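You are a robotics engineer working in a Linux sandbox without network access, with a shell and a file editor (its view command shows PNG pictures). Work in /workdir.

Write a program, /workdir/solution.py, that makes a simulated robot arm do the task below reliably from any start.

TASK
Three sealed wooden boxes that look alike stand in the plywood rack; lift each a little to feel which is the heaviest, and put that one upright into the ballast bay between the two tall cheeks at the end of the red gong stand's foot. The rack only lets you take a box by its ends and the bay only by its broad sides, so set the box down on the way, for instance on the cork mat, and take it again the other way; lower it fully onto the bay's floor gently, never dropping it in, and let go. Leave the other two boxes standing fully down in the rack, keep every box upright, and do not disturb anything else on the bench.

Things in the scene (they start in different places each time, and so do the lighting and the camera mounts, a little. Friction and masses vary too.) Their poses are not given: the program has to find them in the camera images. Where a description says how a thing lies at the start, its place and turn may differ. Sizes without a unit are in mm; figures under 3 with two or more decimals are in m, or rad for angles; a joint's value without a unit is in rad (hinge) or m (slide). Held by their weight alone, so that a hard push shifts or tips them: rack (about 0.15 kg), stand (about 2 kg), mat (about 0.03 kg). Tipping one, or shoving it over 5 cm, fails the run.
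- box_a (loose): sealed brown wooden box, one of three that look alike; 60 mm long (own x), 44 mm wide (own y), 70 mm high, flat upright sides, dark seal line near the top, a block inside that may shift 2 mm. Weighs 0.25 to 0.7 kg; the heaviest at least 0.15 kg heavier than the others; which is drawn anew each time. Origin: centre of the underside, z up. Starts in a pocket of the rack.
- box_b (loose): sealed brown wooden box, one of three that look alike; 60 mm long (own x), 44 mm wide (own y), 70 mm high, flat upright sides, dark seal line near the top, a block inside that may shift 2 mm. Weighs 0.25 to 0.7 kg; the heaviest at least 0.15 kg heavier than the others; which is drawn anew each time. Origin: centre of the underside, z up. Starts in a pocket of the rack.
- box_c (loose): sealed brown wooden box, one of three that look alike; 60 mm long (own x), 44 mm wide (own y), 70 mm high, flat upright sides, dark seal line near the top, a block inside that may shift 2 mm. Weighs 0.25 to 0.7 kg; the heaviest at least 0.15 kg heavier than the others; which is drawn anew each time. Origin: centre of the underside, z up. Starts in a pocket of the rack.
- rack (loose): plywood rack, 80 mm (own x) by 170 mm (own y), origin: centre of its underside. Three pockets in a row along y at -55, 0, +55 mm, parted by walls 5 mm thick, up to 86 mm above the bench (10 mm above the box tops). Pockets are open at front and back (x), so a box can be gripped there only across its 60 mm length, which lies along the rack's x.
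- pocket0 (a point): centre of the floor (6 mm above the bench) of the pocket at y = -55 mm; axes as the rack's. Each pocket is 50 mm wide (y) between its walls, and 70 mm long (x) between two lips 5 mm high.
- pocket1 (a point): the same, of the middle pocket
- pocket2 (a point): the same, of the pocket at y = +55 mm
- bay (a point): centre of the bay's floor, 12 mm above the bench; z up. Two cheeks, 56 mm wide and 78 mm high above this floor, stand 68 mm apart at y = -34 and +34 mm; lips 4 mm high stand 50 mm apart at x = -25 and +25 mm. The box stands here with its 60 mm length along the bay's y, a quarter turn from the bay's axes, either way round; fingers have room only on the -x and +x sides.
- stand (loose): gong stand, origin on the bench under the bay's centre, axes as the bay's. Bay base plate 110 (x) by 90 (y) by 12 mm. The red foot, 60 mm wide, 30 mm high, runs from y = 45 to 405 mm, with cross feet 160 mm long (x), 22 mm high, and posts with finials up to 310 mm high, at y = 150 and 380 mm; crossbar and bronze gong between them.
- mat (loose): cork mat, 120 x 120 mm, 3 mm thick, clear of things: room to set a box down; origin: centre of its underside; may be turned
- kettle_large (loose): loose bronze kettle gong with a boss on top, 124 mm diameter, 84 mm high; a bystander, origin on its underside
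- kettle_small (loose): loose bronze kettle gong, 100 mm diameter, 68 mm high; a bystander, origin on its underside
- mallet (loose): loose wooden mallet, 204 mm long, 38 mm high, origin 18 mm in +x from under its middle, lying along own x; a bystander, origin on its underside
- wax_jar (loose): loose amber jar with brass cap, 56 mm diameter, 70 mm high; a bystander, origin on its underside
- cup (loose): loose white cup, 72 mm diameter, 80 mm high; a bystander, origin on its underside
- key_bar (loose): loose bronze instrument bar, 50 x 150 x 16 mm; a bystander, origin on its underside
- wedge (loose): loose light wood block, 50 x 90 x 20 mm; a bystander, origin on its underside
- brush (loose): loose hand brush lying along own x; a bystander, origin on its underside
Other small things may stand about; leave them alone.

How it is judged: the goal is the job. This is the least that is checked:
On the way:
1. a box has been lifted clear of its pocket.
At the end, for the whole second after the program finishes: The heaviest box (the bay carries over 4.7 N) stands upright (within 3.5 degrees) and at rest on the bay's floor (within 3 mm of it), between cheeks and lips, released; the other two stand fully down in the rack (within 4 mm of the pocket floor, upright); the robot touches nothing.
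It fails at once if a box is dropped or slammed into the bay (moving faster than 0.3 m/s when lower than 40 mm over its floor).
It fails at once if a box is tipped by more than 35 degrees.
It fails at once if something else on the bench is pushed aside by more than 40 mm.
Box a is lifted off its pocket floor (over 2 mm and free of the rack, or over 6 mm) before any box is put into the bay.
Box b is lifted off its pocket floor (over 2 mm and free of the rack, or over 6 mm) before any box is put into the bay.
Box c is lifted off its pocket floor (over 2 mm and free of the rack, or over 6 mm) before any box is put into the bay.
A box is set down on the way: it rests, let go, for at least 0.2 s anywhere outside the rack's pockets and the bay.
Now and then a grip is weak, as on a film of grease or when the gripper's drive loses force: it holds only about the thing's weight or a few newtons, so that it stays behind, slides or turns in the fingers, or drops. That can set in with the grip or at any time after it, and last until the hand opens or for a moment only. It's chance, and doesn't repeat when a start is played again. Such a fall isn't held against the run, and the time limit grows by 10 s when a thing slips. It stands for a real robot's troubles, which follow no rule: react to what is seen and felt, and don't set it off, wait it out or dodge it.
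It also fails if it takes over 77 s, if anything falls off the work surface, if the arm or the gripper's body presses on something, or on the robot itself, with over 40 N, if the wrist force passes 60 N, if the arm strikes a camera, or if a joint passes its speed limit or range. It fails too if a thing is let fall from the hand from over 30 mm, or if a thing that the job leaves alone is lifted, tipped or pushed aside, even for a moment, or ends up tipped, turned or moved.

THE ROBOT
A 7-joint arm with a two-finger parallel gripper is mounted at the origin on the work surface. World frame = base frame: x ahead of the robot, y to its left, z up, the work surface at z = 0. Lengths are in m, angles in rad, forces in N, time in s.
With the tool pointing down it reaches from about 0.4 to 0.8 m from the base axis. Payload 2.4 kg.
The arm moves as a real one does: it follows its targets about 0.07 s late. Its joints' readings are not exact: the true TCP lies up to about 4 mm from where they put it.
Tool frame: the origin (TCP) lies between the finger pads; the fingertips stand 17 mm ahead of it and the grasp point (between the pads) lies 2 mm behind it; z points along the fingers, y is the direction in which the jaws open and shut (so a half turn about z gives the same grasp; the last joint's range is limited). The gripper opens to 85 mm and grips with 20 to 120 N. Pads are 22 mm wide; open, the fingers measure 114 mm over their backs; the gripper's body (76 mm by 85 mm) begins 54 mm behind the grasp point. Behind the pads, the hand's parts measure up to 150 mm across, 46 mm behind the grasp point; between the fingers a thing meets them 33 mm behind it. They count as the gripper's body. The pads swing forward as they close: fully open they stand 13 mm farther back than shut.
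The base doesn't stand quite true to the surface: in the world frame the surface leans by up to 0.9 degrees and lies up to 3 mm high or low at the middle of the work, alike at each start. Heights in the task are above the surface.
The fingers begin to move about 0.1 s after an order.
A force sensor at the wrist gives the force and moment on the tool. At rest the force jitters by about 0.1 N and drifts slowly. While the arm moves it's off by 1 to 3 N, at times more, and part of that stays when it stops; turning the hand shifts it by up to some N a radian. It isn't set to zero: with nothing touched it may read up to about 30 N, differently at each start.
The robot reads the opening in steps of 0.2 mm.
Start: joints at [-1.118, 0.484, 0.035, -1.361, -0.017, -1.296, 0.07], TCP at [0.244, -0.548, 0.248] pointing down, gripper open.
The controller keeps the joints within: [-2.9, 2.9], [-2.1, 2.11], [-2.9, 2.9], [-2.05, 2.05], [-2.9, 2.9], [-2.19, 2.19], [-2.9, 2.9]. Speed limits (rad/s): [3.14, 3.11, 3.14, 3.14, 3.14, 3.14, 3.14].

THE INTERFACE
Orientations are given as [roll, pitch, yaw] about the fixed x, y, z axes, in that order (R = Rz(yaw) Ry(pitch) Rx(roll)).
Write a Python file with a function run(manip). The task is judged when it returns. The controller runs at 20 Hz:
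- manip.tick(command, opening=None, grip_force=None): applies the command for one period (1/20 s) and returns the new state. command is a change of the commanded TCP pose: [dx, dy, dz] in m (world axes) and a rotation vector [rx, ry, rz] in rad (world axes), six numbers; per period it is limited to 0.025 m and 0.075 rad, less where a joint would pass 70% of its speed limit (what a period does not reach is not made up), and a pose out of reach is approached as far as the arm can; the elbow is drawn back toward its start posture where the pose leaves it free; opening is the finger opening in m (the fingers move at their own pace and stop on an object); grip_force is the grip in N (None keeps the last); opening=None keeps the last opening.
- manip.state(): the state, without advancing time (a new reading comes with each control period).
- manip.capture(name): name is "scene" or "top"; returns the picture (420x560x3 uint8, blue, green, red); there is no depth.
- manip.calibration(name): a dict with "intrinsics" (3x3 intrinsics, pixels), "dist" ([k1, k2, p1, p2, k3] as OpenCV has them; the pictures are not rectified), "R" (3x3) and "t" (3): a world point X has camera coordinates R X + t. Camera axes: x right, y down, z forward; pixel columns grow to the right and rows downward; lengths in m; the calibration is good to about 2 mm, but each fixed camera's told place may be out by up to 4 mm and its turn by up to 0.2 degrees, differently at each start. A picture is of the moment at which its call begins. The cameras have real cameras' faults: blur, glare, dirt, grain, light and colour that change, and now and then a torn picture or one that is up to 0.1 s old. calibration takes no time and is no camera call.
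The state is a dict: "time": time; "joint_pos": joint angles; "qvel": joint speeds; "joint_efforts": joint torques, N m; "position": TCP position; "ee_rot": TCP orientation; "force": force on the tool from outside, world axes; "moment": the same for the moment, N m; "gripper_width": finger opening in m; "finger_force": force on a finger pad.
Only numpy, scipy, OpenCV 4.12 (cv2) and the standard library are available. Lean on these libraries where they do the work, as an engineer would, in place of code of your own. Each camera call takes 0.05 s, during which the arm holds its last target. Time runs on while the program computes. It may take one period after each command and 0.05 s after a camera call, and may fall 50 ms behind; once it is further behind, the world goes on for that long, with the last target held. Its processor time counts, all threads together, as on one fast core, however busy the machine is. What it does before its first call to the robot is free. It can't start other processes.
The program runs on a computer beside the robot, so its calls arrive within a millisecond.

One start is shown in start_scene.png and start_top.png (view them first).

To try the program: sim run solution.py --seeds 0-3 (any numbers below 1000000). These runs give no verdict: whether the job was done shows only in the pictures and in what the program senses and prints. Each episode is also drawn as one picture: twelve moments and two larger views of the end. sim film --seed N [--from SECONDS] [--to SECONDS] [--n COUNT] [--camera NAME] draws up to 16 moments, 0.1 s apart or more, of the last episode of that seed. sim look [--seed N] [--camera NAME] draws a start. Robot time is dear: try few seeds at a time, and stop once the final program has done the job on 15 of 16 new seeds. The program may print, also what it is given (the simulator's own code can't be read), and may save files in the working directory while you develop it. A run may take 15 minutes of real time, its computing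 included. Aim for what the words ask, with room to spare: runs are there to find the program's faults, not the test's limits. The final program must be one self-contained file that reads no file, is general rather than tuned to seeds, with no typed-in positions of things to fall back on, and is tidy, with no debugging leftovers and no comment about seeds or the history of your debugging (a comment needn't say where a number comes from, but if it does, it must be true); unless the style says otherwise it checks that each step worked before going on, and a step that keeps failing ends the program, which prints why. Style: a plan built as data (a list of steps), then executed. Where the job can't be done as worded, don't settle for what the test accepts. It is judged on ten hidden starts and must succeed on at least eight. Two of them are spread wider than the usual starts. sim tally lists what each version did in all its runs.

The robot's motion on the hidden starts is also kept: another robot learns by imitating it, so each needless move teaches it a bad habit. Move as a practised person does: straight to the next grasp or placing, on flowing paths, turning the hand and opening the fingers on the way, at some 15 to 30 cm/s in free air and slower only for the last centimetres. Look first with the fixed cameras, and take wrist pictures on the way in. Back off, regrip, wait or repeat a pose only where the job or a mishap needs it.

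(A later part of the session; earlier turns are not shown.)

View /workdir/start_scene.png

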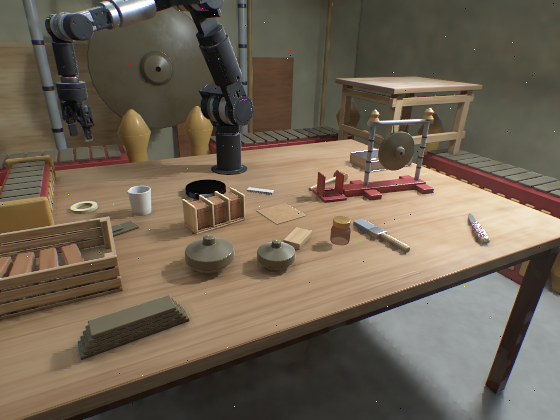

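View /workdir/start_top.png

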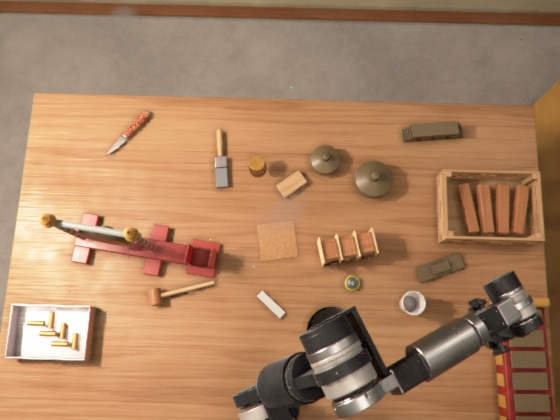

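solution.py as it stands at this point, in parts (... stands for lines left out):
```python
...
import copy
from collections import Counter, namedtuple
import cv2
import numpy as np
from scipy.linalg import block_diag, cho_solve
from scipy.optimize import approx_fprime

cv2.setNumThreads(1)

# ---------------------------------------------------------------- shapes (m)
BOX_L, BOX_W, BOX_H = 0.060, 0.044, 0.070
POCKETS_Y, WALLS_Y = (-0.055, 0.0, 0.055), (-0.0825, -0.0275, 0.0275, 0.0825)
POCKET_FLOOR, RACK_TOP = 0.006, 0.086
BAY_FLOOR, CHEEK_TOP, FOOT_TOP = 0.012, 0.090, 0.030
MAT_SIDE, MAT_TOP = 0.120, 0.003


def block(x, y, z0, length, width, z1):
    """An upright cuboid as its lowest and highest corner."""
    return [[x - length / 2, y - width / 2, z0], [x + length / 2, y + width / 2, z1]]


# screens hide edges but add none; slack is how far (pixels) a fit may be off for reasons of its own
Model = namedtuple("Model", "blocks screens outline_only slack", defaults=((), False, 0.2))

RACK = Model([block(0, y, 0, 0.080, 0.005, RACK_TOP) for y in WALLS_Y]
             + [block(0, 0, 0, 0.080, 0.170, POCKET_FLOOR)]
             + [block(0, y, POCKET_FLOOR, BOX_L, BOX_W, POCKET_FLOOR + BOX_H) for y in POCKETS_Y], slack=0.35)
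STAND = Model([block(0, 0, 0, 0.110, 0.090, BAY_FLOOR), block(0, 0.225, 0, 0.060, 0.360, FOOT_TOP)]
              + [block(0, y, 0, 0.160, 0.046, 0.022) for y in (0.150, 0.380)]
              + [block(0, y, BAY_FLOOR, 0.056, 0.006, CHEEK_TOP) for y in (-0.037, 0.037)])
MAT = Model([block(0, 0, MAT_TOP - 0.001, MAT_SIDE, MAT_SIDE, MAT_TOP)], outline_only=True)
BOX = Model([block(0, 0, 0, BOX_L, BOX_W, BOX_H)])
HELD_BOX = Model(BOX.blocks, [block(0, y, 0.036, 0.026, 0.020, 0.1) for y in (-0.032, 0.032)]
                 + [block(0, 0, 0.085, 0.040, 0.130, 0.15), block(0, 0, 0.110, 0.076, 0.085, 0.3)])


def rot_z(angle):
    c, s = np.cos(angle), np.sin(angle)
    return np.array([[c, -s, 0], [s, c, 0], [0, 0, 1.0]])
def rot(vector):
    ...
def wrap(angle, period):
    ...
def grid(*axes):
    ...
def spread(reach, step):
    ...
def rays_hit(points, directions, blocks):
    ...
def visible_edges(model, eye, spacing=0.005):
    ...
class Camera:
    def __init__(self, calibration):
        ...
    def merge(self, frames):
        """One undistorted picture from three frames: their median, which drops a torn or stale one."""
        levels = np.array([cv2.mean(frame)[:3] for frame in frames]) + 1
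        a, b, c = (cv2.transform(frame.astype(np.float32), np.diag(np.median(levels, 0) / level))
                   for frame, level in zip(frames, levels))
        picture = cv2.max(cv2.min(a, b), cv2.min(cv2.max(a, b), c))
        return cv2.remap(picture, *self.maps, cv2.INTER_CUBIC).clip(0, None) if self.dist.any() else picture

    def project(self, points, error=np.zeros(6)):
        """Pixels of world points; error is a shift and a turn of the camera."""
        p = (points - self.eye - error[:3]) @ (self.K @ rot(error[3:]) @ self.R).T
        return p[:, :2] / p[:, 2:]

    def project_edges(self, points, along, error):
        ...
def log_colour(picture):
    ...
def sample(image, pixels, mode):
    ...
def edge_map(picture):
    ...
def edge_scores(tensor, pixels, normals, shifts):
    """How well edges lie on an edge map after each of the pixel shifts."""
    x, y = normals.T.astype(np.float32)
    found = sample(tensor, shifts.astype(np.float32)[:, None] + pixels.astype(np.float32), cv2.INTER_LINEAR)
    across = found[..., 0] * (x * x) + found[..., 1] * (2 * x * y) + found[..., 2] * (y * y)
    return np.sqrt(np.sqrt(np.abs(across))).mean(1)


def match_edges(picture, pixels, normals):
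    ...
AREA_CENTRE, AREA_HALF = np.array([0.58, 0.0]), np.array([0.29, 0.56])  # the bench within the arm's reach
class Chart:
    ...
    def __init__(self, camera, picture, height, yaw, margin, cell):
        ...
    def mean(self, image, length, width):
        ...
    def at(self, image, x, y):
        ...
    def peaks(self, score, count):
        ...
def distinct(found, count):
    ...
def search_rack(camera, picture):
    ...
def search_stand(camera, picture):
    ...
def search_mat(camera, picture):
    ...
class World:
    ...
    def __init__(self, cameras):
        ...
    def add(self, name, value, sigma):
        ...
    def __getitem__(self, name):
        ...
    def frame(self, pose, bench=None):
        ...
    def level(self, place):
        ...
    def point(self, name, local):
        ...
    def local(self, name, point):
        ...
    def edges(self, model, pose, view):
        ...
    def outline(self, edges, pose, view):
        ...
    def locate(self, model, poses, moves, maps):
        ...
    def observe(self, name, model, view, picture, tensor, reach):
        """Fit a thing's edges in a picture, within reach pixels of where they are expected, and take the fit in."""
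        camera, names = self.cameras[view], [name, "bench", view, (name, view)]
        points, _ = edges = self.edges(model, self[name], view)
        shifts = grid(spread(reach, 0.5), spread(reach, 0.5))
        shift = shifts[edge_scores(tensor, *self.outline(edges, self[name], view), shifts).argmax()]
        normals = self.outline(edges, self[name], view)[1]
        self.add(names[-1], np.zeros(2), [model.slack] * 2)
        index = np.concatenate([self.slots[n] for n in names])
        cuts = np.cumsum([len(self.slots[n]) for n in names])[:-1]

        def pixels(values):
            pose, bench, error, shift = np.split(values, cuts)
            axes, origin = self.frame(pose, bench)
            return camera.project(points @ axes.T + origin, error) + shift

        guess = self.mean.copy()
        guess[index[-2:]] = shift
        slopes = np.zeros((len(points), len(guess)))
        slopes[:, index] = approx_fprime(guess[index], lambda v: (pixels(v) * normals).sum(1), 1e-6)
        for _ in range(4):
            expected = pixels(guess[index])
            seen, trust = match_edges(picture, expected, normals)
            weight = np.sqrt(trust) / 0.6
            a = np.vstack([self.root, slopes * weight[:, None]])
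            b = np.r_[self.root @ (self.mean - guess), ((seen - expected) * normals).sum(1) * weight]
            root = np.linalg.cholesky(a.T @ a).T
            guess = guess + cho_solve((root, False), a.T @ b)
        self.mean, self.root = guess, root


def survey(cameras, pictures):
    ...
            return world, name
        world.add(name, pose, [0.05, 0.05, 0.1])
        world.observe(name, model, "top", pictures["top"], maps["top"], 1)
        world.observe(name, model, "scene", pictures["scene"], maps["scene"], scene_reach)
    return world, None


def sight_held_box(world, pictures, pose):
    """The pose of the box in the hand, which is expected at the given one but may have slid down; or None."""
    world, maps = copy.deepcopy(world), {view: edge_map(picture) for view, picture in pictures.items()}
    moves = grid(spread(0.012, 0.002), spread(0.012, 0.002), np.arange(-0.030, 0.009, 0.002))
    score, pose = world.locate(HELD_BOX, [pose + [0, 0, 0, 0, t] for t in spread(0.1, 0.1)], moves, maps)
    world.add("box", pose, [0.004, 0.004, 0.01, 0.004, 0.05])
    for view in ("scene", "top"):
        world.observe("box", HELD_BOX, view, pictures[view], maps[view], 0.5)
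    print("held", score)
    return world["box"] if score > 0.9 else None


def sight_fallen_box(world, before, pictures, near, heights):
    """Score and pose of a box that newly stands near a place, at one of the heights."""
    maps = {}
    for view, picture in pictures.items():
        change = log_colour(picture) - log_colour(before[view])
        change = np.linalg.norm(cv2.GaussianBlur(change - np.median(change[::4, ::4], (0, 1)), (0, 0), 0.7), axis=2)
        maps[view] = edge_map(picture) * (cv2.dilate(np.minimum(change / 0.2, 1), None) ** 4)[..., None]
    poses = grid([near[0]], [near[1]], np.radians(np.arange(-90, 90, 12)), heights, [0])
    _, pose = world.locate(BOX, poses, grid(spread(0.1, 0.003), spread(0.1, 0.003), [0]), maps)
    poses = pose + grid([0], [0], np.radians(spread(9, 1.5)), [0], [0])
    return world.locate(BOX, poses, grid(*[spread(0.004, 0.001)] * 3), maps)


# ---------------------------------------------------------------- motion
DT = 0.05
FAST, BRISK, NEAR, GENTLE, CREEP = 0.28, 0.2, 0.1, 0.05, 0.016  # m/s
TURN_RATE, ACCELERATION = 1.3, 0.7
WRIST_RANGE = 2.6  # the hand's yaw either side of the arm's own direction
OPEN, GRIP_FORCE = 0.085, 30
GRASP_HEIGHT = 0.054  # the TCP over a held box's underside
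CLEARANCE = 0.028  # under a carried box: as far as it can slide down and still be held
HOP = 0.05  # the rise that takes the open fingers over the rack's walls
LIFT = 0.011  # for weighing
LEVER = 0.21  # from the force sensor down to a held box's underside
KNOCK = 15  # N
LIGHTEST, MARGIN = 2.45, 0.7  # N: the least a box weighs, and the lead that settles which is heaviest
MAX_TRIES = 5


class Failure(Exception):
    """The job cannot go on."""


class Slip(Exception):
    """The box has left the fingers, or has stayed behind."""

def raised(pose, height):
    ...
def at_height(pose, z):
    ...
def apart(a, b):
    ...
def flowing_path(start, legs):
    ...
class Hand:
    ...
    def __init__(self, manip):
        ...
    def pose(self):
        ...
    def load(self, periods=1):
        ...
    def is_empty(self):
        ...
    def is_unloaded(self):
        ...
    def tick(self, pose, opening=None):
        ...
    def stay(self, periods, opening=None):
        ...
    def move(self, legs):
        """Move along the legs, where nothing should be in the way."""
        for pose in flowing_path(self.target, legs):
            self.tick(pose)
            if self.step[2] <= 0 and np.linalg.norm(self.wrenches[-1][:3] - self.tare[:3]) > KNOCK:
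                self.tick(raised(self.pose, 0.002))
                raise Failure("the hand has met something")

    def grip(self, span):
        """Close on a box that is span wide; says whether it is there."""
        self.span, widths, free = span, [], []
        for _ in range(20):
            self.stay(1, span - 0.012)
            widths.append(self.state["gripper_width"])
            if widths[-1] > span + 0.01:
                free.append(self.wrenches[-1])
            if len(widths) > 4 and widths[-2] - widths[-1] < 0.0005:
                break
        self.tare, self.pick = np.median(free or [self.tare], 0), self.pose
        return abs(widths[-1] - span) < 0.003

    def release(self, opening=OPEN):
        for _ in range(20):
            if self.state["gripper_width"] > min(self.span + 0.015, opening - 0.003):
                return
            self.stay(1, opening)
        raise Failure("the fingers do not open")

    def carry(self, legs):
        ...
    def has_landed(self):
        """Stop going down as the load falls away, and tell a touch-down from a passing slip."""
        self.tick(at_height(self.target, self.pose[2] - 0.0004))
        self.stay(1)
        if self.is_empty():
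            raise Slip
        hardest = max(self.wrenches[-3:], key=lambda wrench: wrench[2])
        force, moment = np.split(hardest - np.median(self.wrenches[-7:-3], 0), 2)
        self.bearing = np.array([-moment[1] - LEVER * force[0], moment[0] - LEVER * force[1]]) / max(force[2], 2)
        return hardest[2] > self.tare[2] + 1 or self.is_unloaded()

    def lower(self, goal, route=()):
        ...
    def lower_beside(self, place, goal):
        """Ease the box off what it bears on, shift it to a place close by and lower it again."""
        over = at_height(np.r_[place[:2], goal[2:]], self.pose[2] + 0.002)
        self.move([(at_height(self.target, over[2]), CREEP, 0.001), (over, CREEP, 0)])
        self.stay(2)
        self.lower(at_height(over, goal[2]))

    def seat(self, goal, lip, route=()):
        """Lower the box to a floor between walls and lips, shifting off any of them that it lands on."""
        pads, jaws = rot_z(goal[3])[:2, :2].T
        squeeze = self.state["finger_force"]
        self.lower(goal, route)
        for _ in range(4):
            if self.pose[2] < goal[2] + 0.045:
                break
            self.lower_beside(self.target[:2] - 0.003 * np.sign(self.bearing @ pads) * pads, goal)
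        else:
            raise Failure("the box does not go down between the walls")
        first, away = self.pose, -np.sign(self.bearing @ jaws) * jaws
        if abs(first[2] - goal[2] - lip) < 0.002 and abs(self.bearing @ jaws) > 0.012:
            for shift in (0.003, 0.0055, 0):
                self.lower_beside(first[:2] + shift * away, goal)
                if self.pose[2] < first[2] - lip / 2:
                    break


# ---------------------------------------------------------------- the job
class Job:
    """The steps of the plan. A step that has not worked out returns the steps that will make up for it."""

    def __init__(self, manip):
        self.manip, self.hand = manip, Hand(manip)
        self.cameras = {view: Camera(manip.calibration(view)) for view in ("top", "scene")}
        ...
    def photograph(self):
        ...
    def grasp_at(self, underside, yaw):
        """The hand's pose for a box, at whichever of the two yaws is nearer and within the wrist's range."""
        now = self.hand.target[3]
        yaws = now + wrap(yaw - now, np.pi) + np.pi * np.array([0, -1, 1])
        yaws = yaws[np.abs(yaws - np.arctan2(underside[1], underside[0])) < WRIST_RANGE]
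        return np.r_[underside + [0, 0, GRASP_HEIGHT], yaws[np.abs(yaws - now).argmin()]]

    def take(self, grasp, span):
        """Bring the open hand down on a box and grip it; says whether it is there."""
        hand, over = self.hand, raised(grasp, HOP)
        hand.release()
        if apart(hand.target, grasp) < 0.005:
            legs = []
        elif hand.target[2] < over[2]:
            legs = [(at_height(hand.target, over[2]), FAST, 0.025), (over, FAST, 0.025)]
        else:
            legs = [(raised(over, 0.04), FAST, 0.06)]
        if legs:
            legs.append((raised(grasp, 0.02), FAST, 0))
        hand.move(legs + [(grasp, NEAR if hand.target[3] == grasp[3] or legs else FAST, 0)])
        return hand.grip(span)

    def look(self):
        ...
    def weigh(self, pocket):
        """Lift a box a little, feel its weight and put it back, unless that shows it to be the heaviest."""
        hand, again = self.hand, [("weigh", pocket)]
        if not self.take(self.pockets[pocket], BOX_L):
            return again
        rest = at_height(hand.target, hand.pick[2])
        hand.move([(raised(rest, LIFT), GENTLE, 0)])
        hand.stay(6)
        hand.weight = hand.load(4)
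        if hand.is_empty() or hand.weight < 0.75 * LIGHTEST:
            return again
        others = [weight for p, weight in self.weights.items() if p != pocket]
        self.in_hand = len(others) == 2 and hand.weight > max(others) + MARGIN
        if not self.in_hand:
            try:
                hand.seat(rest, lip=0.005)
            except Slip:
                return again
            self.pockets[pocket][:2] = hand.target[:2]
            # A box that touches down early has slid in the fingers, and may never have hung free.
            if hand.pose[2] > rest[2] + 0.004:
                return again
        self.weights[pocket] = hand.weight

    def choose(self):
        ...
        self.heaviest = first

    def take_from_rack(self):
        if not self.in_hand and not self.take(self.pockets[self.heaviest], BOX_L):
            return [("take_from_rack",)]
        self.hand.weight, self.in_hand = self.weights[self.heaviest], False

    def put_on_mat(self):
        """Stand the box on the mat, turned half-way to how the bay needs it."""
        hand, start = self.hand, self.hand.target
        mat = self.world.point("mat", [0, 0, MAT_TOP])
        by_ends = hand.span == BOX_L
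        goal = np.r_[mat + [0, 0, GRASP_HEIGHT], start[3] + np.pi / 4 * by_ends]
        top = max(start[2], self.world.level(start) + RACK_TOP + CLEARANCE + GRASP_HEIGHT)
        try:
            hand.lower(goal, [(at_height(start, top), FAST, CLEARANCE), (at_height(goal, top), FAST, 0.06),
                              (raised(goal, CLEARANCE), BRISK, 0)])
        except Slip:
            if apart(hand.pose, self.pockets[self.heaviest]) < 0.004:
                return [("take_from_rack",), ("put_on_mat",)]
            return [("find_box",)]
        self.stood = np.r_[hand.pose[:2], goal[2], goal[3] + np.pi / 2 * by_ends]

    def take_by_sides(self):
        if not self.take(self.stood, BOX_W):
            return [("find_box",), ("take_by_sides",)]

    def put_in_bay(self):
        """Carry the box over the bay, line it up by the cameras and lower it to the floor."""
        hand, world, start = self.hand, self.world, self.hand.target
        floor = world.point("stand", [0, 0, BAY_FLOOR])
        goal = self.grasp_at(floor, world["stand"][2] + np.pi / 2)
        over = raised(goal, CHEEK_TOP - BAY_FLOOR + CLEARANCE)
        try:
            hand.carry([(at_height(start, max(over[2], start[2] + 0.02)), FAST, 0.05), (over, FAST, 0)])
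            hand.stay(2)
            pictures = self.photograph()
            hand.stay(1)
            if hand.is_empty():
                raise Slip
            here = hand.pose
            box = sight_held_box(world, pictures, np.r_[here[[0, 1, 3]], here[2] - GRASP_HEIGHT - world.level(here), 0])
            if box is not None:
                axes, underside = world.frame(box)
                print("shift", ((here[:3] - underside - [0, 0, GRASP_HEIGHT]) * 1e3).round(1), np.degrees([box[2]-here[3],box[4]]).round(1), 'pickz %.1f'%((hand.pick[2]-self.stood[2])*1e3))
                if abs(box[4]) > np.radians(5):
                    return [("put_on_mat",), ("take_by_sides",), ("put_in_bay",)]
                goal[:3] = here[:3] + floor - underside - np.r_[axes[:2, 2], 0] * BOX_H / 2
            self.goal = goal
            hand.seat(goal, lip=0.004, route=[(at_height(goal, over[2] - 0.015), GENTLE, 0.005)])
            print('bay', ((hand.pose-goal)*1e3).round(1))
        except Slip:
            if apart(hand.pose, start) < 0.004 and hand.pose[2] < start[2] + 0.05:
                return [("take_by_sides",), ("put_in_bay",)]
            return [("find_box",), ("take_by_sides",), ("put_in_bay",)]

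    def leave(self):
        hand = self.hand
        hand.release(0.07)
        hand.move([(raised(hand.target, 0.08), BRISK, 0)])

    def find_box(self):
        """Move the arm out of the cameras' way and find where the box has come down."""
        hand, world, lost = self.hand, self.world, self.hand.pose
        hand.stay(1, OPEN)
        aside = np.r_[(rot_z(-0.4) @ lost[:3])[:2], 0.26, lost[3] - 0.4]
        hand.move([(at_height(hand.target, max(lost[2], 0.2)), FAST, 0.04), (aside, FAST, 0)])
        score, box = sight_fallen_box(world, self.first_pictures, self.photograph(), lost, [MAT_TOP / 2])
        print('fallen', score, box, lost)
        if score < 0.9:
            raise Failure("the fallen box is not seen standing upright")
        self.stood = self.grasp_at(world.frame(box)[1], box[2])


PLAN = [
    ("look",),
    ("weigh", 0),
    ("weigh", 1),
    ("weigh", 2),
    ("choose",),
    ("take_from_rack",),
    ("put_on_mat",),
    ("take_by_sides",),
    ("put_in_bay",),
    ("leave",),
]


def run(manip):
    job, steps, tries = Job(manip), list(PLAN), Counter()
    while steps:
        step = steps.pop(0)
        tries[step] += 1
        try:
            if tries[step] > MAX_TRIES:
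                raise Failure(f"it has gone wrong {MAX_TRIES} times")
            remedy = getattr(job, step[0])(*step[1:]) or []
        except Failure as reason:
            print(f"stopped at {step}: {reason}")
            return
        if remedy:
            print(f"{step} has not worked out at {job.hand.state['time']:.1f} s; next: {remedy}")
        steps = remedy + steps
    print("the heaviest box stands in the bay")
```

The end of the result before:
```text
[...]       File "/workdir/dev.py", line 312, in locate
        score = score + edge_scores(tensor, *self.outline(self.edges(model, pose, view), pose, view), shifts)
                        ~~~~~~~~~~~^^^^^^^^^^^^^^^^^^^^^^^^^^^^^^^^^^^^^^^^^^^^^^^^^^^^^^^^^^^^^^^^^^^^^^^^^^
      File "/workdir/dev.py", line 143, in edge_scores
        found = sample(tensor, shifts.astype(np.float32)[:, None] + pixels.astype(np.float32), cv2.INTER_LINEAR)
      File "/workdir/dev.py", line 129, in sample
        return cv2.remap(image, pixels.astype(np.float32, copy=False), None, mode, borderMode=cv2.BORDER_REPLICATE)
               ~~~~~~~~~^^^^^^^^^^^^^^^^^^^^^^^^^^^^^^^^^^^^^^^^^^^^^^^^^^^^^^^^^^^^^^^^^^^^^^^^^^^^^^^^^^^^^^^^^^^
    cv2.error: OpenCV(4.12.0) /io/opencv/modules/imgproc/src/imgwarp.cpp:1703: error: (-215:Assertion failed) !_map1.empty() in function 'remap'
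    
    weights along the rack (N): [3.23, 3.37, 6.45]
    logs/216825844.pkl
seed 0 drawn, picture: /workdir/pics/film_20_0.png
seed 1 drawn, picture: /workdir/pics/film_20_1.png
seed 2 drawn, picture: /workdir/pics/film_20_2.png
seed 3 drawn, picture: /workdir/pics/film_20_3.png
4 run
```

```bash
cd /workdir; cat > t6.py <<'E'
import pickle,sys
from solution import *
np.set_printoptions(precision=2,suppress=True,linewidth=160)
def overlay(w,pose,model,view,pic,s=6,W=56,H=56,c=(0,0,0.03),dots=True):
    cam=w.cameras[view]; p,a=w.edges(model,pose,view); R,o=w.frame(pose)
    px=cam.project(p@R.T+o,w[view])
    c=cam.project((R@c+o)[None])[0].astype(int)-[W//2,H//2]
    M=np.array([[s,0,-c[0]*s],[0,s,-c[1]*s]],float)
    im=cv2.warpAffine(pic,M,(W*s,H*s),flags=cv2.INTER_CUBIC).clip(0,255).astype(np.uint8)
    if dots:
      for q in (px-c)*s: cv2.circle(im,tuple(np.rint(q*8).astype(int)),6,(255,255,0),-1,cv2.LINE_AA,3)
    return im
def load(fn):
    log,pics,cal,dev=pickle.load(open(fn,'rb'))
    cams={n:Camera(cal[n]) for n in('top','scene')}
    S=[(pics[i][1],{n:cams[n].merge([p for v,k,p in pics[i:i+6] if v==n]) for n in cams}) for i in range(0,len(pics),6)]
    return log,cams,S,dev
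if __name__=='__main__':
  rows=[]
  for fn in sys.argv[1:]:
    log,cams,S,dev=load(fn); w=survey(cams,S[0][1])[0]
    k,P=S[-1]; s=log[k]; here=np.r_[s['position'],s['cmd'][3]]
    pose=np.r_[here[[0, 1, 3]], here[2] - GRASP_HEIGHT - w.level(here), 0]
    try:
        b=sight_held_box(w,P,pose)
        if b is not None: pose=b
    except Exception as e: print('x')
    rows.append(np.hstack([overlay(w,pose,HELD_BOX,v,P[v]) for v in cams]+[overlay(w,w['rack'],RACK,'top',q['top'],s=6,W=76,dots=False) for q in(S[0][1],P)]))
  cv2.imwrite('z.png',np.vstack(rows))
E
python3 t6.py logs/216837315.pkl logs/216837555.pkl logs/216834716.pkl logs/216825844.pkl
```

View /workdir/z.png

```text
held 1.1187549
held 1.2124753
held 1.100984
x
```

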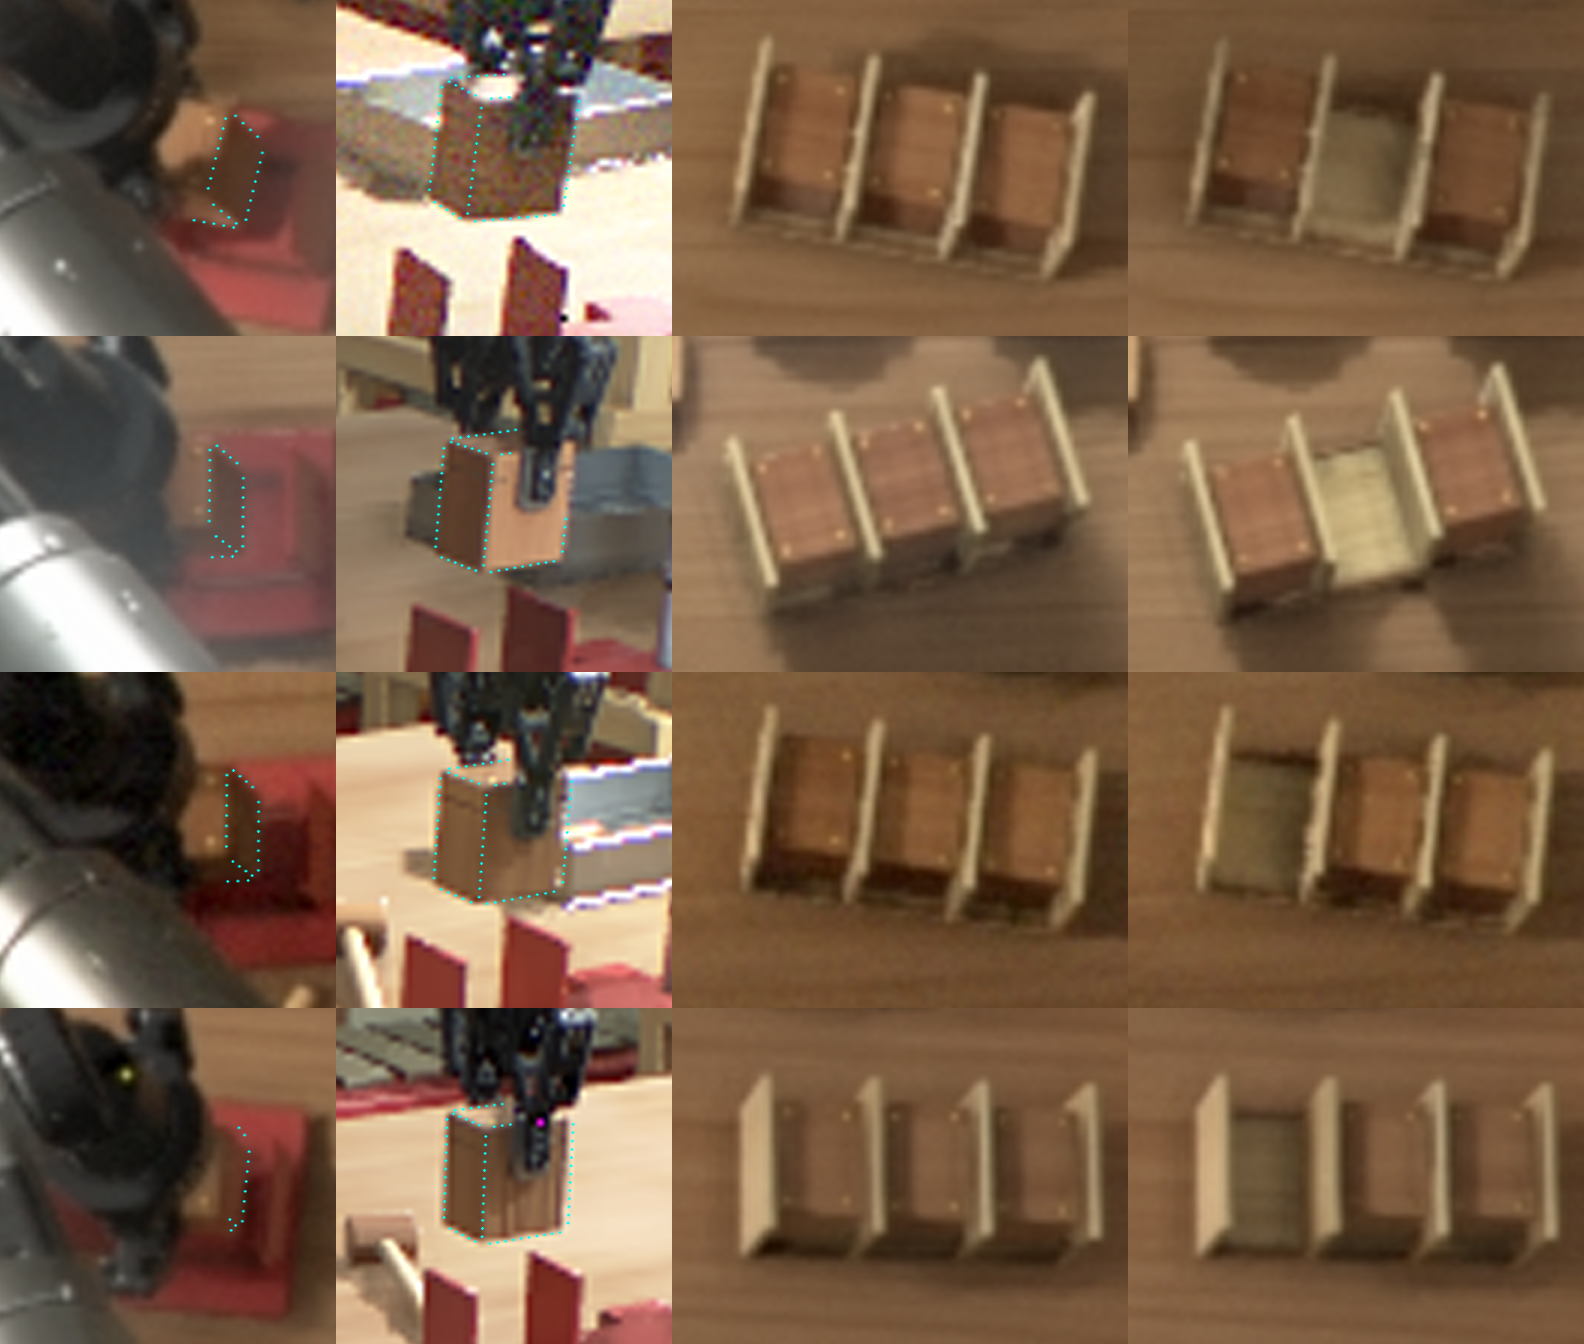

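```bash
cd /workdir; python3 - <<'E'
s=open('solution.py').read()
def rep(a,b):
    global s
    assert a in s,a
    s=s.replace(a,b)
def between(a,b,new):
    global s
    i=s.index(a); j=s.index(b,i); s=s[:i]+new+s[j:]
rep('''[block(0, 0, 0.085, 0.040, 0.130, 0.15), block(0, 0, 0.110, 0.076, 0.085, 0.3)])''','''[block(0, 0, 0.085, 0.036, 0.110, 0.12), block(0, 0, 0.110, 0.060, 0.085, 0.16)])
LYING_BOXES = [Model([block(0, 0, 0, BOX_H, *sizes)]) for sizes in ((BOX_L, BOX_W), (BOX_W, BOX_L))]''')
between('def sight_held_box','# ---------------------------------------------------------------- motion','''def sight_held_box(world, pictures, pose):
    """The pose of the box in the hand, which is expected at the given one but may have slid or turned; or None."""
    world, centre = copy.copy(world), world.frame(pose)[1]
    world.slots, world.cameras, pictures = dict(world.slots), dict(world.cameras), dict(pictures)
    for view, camera in world.cameras.items():
        world.cameras[view], pictures[view] = camera.window(pictures[view], centre, 50)
    maps = {view: edge_map(picture) for view, picture in pictures.items()}
    ray = centre - world.cameras["scene"].eye
    ray /= np.linalg.norm(ray)
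    axes = np.array([ray, np.cross(ray, [0, 0, 1]), [0, 0, 1]])
    moves = grid([0], spread(0.02, 0.002), np.arange(-0.034, 0.015, 0.002)) @ axes
    poses = pose + grid([0], [0], [0], [0], spread(0.16, 0.08))
    _, pose = world.locate(HELD_BOX, poses, moves, {"scene": maps["scene"]})
    moves = grid(spread(0.021, 0.0015), spread(0.002, 0.001), spread(0.002, 0.001)) @ axes
    score, pose = world.locate(HELD_BOX, [pose], moves, maps)
    print("held %.2f" % score)
    if score < 0.9:
        return None
    world.add("box", pose, [0.004, 0.004, 0.01, 0.004, 0.05])
    for view in ("scene", "top"):
        world.observe("box", HELD_BOX, view, pictures[view], maps[view], 0.5)
    return world["box"]


def sight_fallen_box(world, before, pictures, near, heights):
    """The pose of a box that newly stands upright near a place, at one of the heights; or None."""
    maps = {}
    for view, picture in pictures.items():
        change = log_colour(picture) - log_colour(before[view])
        change = np.linalg.norm(cv2.GaussianBlur(change - np.median(change[::4, ::4], (0, 1)), (0, 0), 0.7), axis=2)
        maps[view] = edge_map(picture) * (cv2.dilate(np.minimum(change / 0.15, 1), None) ** 4)[..., None]
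    fits = []
    for model in (BOX, *LYING_BOXES):
        poses = grid([near[0]], [near[1]], np.radians(np.arange(-90, 90, 15)), heights, [0])
        _, pose = world.locate(model, poses, grid(spread(0.1, 0.004), spread(0.1, 0.004), [0]), maps)
        poses = pose + grid([0], [0], np.radians(spread(10, 2)), [0], [0])
        fits.append(world.locate(model, poses, grid(*[spread(0.0045, 0.0015)] * 3), maps))
    print("fallen", [(round(float(f[0]), 2), f[1].round(3)) for f in fits])
    score, pose = fits[0]
    return pose if score > 0.75 and score >= max(fit[0] for fit in fits) else None


''')
rep('''    def project(self, points, error''','''    def window(self, picture, point, reach):
        """The part of a picture within reach pixels of a world point, and the camera that goes with it."""
        col, row = np.maximum(self.project(point[None])[0].astype(int) - reach, 0)
        camera = copy.copy(self)
        camera.K = self.K - [[0, 0, col], [0, 0, row], [0, 0, 0]]
        return camera, picture[row:row + 2 * reach, col:col + 2 * reach]

    def project(self, points, error''')
rep('''    x, y = normals.T.astype(np.float32)
''','''    if not len(pixels):
        return np.zeros(len(shifts))
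    x, y = normals.T.astype(np.float32)
''')
rep('''        shifts = grid(spread(reach, 0.5), spread(reach, 0.5))
''','''        if not len(points):
            return
        shifts = grid(spread(reach, 0.5), spread(reach, 0.5))
''')
rep("LEVER = 0.21  # from the force sensor down to a held box's underside","LEVER = 0.155  # from the force sensor down to the TCP")
rep('''        self.bearing = np.array([-moment[1] - LEVER * force[0], moment[0] - LEVER * force[1]]) / max(force[2], 2)''','''        self.bearing = ([-moment[1], moment[0]] - (LEVER + GRASP_HEIGHT) * force[:2]) / max(force[2], 2)''')
between('    def grip(self','    def release','''    def grip(self, span, feel=False):
        """Close on a box that is span wide; says whether it is there.

        With feel the fingers close slowly, and the hand gives way to the one that meets the box first.
        """
        jaws, opening = rot_z(self.target[3])[:2, 1], self.state["gripper_width"]
        self.span, widths, free, shift = span, [], [], None
        for _ in range(30):
            opening = max(opening - (0.003 if feel else OPEN), span - 0.012)
            step = np.clip(shift or 0, -0.003, 0.003)
            self.tick(self.target + np.r_[step * jaws, 0, 0], opening)
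            widths.append(self.state["gripper_width"])
            gap, wrench = (widths[-1] - span) / 2, self.wrenches[-1]
            if shift is not None:
                shift -= step
            elif feel and free and gap > 0.001:
                moment = wrench[3:] - np.median(free, 0)[3:]
                push = jaws @ [-moment[1], moment[0]] / LEVER
                shift = np.sign(push) * gap if abs(push) > 0.6 else None
            if shift is None and gap > 0.005:
                free.append(wrench)
            if len(widths) > 4 and widths[-2] - widths[-1] < 0.0005 and gap < 0.0015:
                break
        self.tare, self.pick = np.median(free or [self.tare], 0), self.pose
        return abs(widths[-1] - span) < 0.003

''')
between('    def seat(self','# ---------------------------------------------------------------- the job','''    def seat(self, goal, route):
        """Lower the box to the bay's floor, shifting off a cheek or a lip if it lands on one."""
        pads, jaws = rot_z(goal[3])[:2, :2].T
        self.lower(goal, route)
        for _ in range(4):
            if self.pose[2] < goal[2] + 0.045:
                break
            self.lower_beside(self.target[:2] - 0.003 * np.sign(self.bearing @ pads) * pads, goal)
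        else:
            raise Failure("the box does not go down between the cheeks")
        first, away = self.pose, -np.sign(self.bearing @ jaws) * jaws
        if 0.6 * LIP < first[2] - goal[2] < 2 * LIP and abs(self.bearing @ jaws) > 0.012:
            # If neither shift lets it sink, it was on the floor already and goes back to the middle.
            for shift in (0.003, 0.0055, 0):
                self.lower_beside(first[:2] + shift * away, goal)
                if self.pose[2] < first[2] - LIP / 2:
                    break


''')
rep('BAY_FLOOR, CHEEK_TOP, FOOT_TOP = 0.012, 0.090, 0.030','BAY_FLOOR, LIP, CHEEK_TOP, FOOT_TOP = 0.012, 0.004, 0.090, 0.030')
between('    def take(self','    def look','''    def take(self, grasp, span, feel=False):
        """Bring the open hand down on a box and grip it; says whether it is there."""
        hand, over = self.hand, raised(grasp, HOP)
        hand.release()
        start, turn = hand.target, [0, 0, 0, grasp[3] - hand.target[3]]
        if apart(start, grasp) > 0.01 and start[2] > over[2]:
            legs = [(raised(over, 0.04), FAST, 0.06), (raised(grasp, 0.02), FAST, 0)]
        elif apart(start, grasp) > 0.01:
            legs = [(at_height(start, over[2]), FAST, 0.025), (over, FAST, 0.025), (raised(grasp, 0.02), FAST, 0)]
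        elif abs(turn[3]) > 0.2:
            top = max(start[2], grasp[2] + 0.028)
            legs = [(at_height(start + np.multiply(turn, share), top), FAST, 0.02) for share in (0.15, 0.75)]
        else:
            legs = []
        hand.move(legs + [(grasp, NEAR, 0)])
        return hand.grip(span, feel)

''')
rep('''        if not self.take(self.pockets[pocket], BOX_L):
            return again
        rest =''','''        if not self.take(self.pockets[pocket], BOX_L, feel=not self.weights):
            return again
        # Where the fingers found the box also corrects the grasps in the other pockets.
        print('feel',((hand.target - self.pockets[pocket])*1e3).round(1))
        self.pockets = [grasp + hand.target - self.pockets[pocket] for grasp in self.pockets]
        rest =''')
rep('hand.seat(rest, lip=0.005)','hand.lower(rest)')
rep('''            self.pockets[pocket][:2] = hand.target[:2]
''','')
between('    def put_on_mat','PLAN = [','''    def put_on_mat(self):
        """Stand the box on the mat; if it is held by its ends, turned half-way to how the bay needs it."""
        hand, start = self.hand, self.hand.target
        mat = self.world.point("mat", [0, 0, MAT_TOP])
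        turn = np.copysign(np.pi / 4, np.arctan2(mat[1], mat[0]) - start[3]) * (hand.span == BOX_L)
        goal = np.r_[mat + [0, 0, GRASP_HEIGHT], start[3] + turn]
        top = max(start[2] + 0.02, self.world.level(start) + RACK_TOP + CLEARANCE + GRASP_HEIGHT)
        try:
            hand.lower(goal, [(at_height(start, top), FAST, CLEARANCE), (at_height(goal, top), FAST, 0.06),
                              (raised(goal, CLEARANCE), BRISK, 0)])
        except Slip:
            pocket = self.pockets[self.heaviest]
            if apart(hand.pose, pocket) < 0.004 and hand.pose[2] < pocket[2] + RACK_TOP:
                return [("take_from_rack",), ("put_on_mat",)]
        if apart(hand.pose, goal) > 0.005 or hand.pose[2] > goal[2] + 1.5 * CLEARANCE:
            return [("find_box",)]
        self.stood = goal + [0, 0, 0, 2 * turn]

    def take_by_sides(self):
        if not self.take(self.stood, BOX_W):
            return [("find_box",), ("take_by_sides",)]

    def put_in_bay(self):
        """Carry the box over the bay, line it up by the cameras and lower it to the floor."""
        hand, world, start = self.hand, self.world, self.hand.target
        floor = world.point("stand", [0, 0, BAY_FLOOR])
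        goal = self.grasp_at(floor, world["stand"][2] + np.pi / 2)
        over = raised(goal, CHEEK_TOP - BAY_FLOOR + CLEARANCE)
        again = [("take_by_sides",), ("put_in_bay",)]
        try:
            hand.carry([(at_height(start, over[2]), FAST, 0.05), (over, FAST, 0)])
            hand.stay(2)
            pictures = self.photograph()
            hand.stay(1)
            if hand.is_empty() or hand.is_unloaded():
                raise Slip
            here = hand.pose
            box = sight_held_box(world, pictures, np.r_[here[[0, 1, 3]], here[2] - GRASP_HEIGHT - world.level(here), 0])
            if box is None:
                print("the held box is not made out in the pictures; it goes in by feel")
            elif abs(box[4]) > np.radians(5):
                return [("put_on_mat",)] + again
            else:
                axes, underside = world.frame(box)
                print("shift", ((here[:3] - underside - [0, 0, GRASP_HEIGHT]) * 1e3).round(1), np.degrees([box[2]-here[3],box[4]]).round(1), 'pickz %.1f'%((hand.pick[2]-self.stood[2])*1e3))
                goal[:3] = here[:3] + floor - underside - np.r_[axes[:2, 2], 0] * BOX_H / 2
            self.goal = goal
            hand.seat(goal, [(at_height(goal, over[2] - 0.012), NEAR, 0.006)])
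            print('bay', ((hand.pose-goal)*1e3).round(1))
        except Slip:
            if apart(hand.pose, start) < 0.004 and hand.pose[2] < start[2] + 1.5 * CLEARANCE:
                return again
            if apart(hand.pose, goal) < 0.004 and hand.pose[2] < goal[2] + 0.06:
                self.stood = goal
                return again
            return [("find_box",)] + again

    def leave(self):
        hand = self.hand
        hand.release(0.07)
        hand.move([(raised(hand.target, 0.08), BRISK, 0)])
        hand.stay(2)
        if hand.load(3) > LIGHTEST:
            raise Failure("something still hangs on the hand")

    def has_room(self, grasp):
        """Whether the open fingers come down clear of the rack and the stand."""
        backs = grid(spread(0.014, 0.007), [-0.06, -0.05, -0.04, 0.04, 0.05, 0.06], [-0.02]) @ rot_z(grasp[3]).T
        up = np.tile([1e-6, 1e-6, 1], (len(backs), 1))
        return not any(rays_hit(self.world.local(name, grasp[:3] + backs), up, model.blocks).any()
                       for name, model in (("rack", RACK), ("stand", STAND)))

    def find_box(self):
        """Move the arm out of the cameras' way and find where the box has come down."""
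        hand, world, lost = self.hand, self.world, self.hand.pose
        hand.stay(3, OPEN)
        aside = np.r_[(rot_z(-0.4) @ lost[:3])[:2], 0.26, lost[3] - 0.4]
        hand.move([(at_height(hand.target, max(lost[2], 0.2)), FAST, 0.04), (aside, FAST, 0)])
        by_rack, by_bay = apart(lost, world["rack"]) < 0.12, apart(lost, world["stand"]) < 0.08
        heights = [MAT_TOP / 2] + [RACK_TOP - 0.002] * int(by_rack) + [BAY_FLOOR] * int(by_bay)
        box = sight_fallen_box(world, self.first_pictures, self.photograph(), lost, heights)
        if box is None and apart(lost, self.pockets[self.heaviest]) < 0.02:
            return [("take_from_rack",), ("put_on_mat",)]
        if box is None:
            raise Failure("the fallen box is not seen standing upright")
        underside = world.frame(box)[1]
        self.stood = self.grasp_at(underside, box[2])
        if not self.has_room(self.stood) or box[3] > FOOT_TOP:
            self.stood = self.grasp_at(underside, box[2] + np.pi / 2)
            if not self.has_room(self.stood):
                raise Failure("the fingers have no room round the fallen box")
            return [("take_by_ends",), ("put_on_mat",)]

    def take_by_ends(self):
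        if not self.take(self.stood, BOX_L, feel=True):
            raise Failure("the fallen box is not where it was seen")


''')
open('solution.py','w').write(s)
E
python3 - <<'E'
import os; os.chdir('/workdir')
import sys; sys.path.insert(0,'.')
from t6 import *
import time
log,cams,S,dev=load('logs/216837315.pkl'); t=time.process_time(); w=survey(cams,S[0][1])[0]; print(time.process_time()-t)
k,P=S[-1]; s=log[k]; here=np.r_[s['position'],s['cmd'][3]]
t=time.process_time(); sight_held_box(w,P,np.r_[here[[0, 1, 3]], here[2] - GRASP_HEIGHT - w.level(here), 0]); print(time.process_time()-t)
fr=[P['top'].astype(np.uint8)]*3
t=time.process_time(); cams['top'].merge(fr); print(time.process_time()-t)
E
cat solution.py devtail.py probe.py > dev.py; sim run dev.py --seeds 3-6; python3 t6.py logs/216837315.pkl logs/216837555.pkl logs/216834716.pkl logs/216825844.pkl
```

```text
2.005782725
held 1.11
0.027892456999999204
0.013518458000000066
seed 3: ran (30.77 s, 1.52 s of it while the program computed)
  peaks (forces smoothed over 0.04 s; joint_speed as a share of its limit): {'wrist_N': 25.05, 'joint_speed': 0.37}
  printed:
    feel [0. 0. 0. 0.]
    feel [0. 0. 0. 0.]
    feel [0. 0. 0. 0.]
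    ('weigh', 2) has not worked out at 11.2 s; next: [('weigh', 2)]
    feel [0. 0. 0. 0.]
    weights along the rack (N): [3.65, 3.25, 6.42]
    ('put_in_bay',) has not worked out at 18.1 s; next: [('take_by_sides',), ('put_in_bay',)]
    held 1.13
    shift [ 3.9 -1.1  0.1] [0.2 0.9] pickz 0.7
    bay [-0.2 -0.6  2.1  0. ]
    TRUE-goal [ 0.6 -0.3] z 2.1 gaps [7.4 5.4]
    the heaviest box stands in the bay
    logs/217142042.pkl
seed 4: ran (29.95 s, 1.1 s of it while the program computed)
  peaks (forces smoothed over 0.04 s; joint_speed as a share of its limit): {'wrist_N': 18.52, 'joint_speed': 0.37}
  printed:
    feel [ 9.6 -2.1  0.   0. ]
    feel [0. 0. 0. 0.]
    feel [0. 0. 0. 0.]
    weights along the rack (N): [5.87, 3.57, 3.76]
    held 1.14
    shift [11.3 -8.  -0.3] [-0.1  1.4] pickz 1.3
    bay [-0.2 -0.5  2.1  0. ]
    TRUE-goal [ 0.9 -0.4] z 2.1 gaps [7.4 5.8]
    the heaviest box stands in the bay
    logs/217123579.pkl
seed 5: ran (27.62 s, 1.62 s of it while the program computed)
  peaks (forces smoothed over 0.04 s; joint_speed as a share of its limit): {'wrist_N': 15.68, 'joint_speed': 0.37}
  printed:
    feel [ 2.3 -0.2  0.   0. ]
    feel [0. 0. 0. 0.]
    feel [0. 0. 0. 0.]
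    weights along the rack (N): [3.4, 3.55, 6.49]
    held 1.12
    shift [ 4.7 -4.8  0. ] [-0.1 -1.2] pickz 1.1
    bay [-0.2 -0.6  1.8  0. ]
    TRUE-goal [ 0.4 -0.2] z 1.8 gaps [7.6 5.9]
    the heaviest box stands in the bay
    logs/217118708.pkl
seed 6: ran (30.03 s, 1.48 s of it while the program computed)
  peaks (forces smoothed over 0.04 s; joint_speed as a share of its limit): {'wrist_N': 10.17, 'joint_speed': 0.37}
  printed:
    feel [0. 0. 0. 0.]
    feel [0. 0. 0. 0.]
    feel [0. 0. 0. 0.]
    weights along the rack (N): [3.74, 6.42, 3.23]
    held 1.15
    shift [ 3.4 -5.  -1.2] [ 0.3 -0.1] pickz 1.2
    bay [-0.1 -0.5  2.2  0. ]
    TRUE-goal [ 0.7 -0.1] z 2.2 gaps [7.4 5.6]
    the heaviest box stands in the bay
    logs/217121246.pkl
seed 3 drawn, picture: /workdir/pics/film_24_3.png
seed 4 drawn, picture: /workdir/pics/film_24_4.png
seed 5 drawn, picture: /workdir/pics/film_24_5.png
seed 6 drawn, picture: /workdir/pics/film_24_6.png
4 run
held 1.11
held 1.20
held 1.03
held 1.15
```

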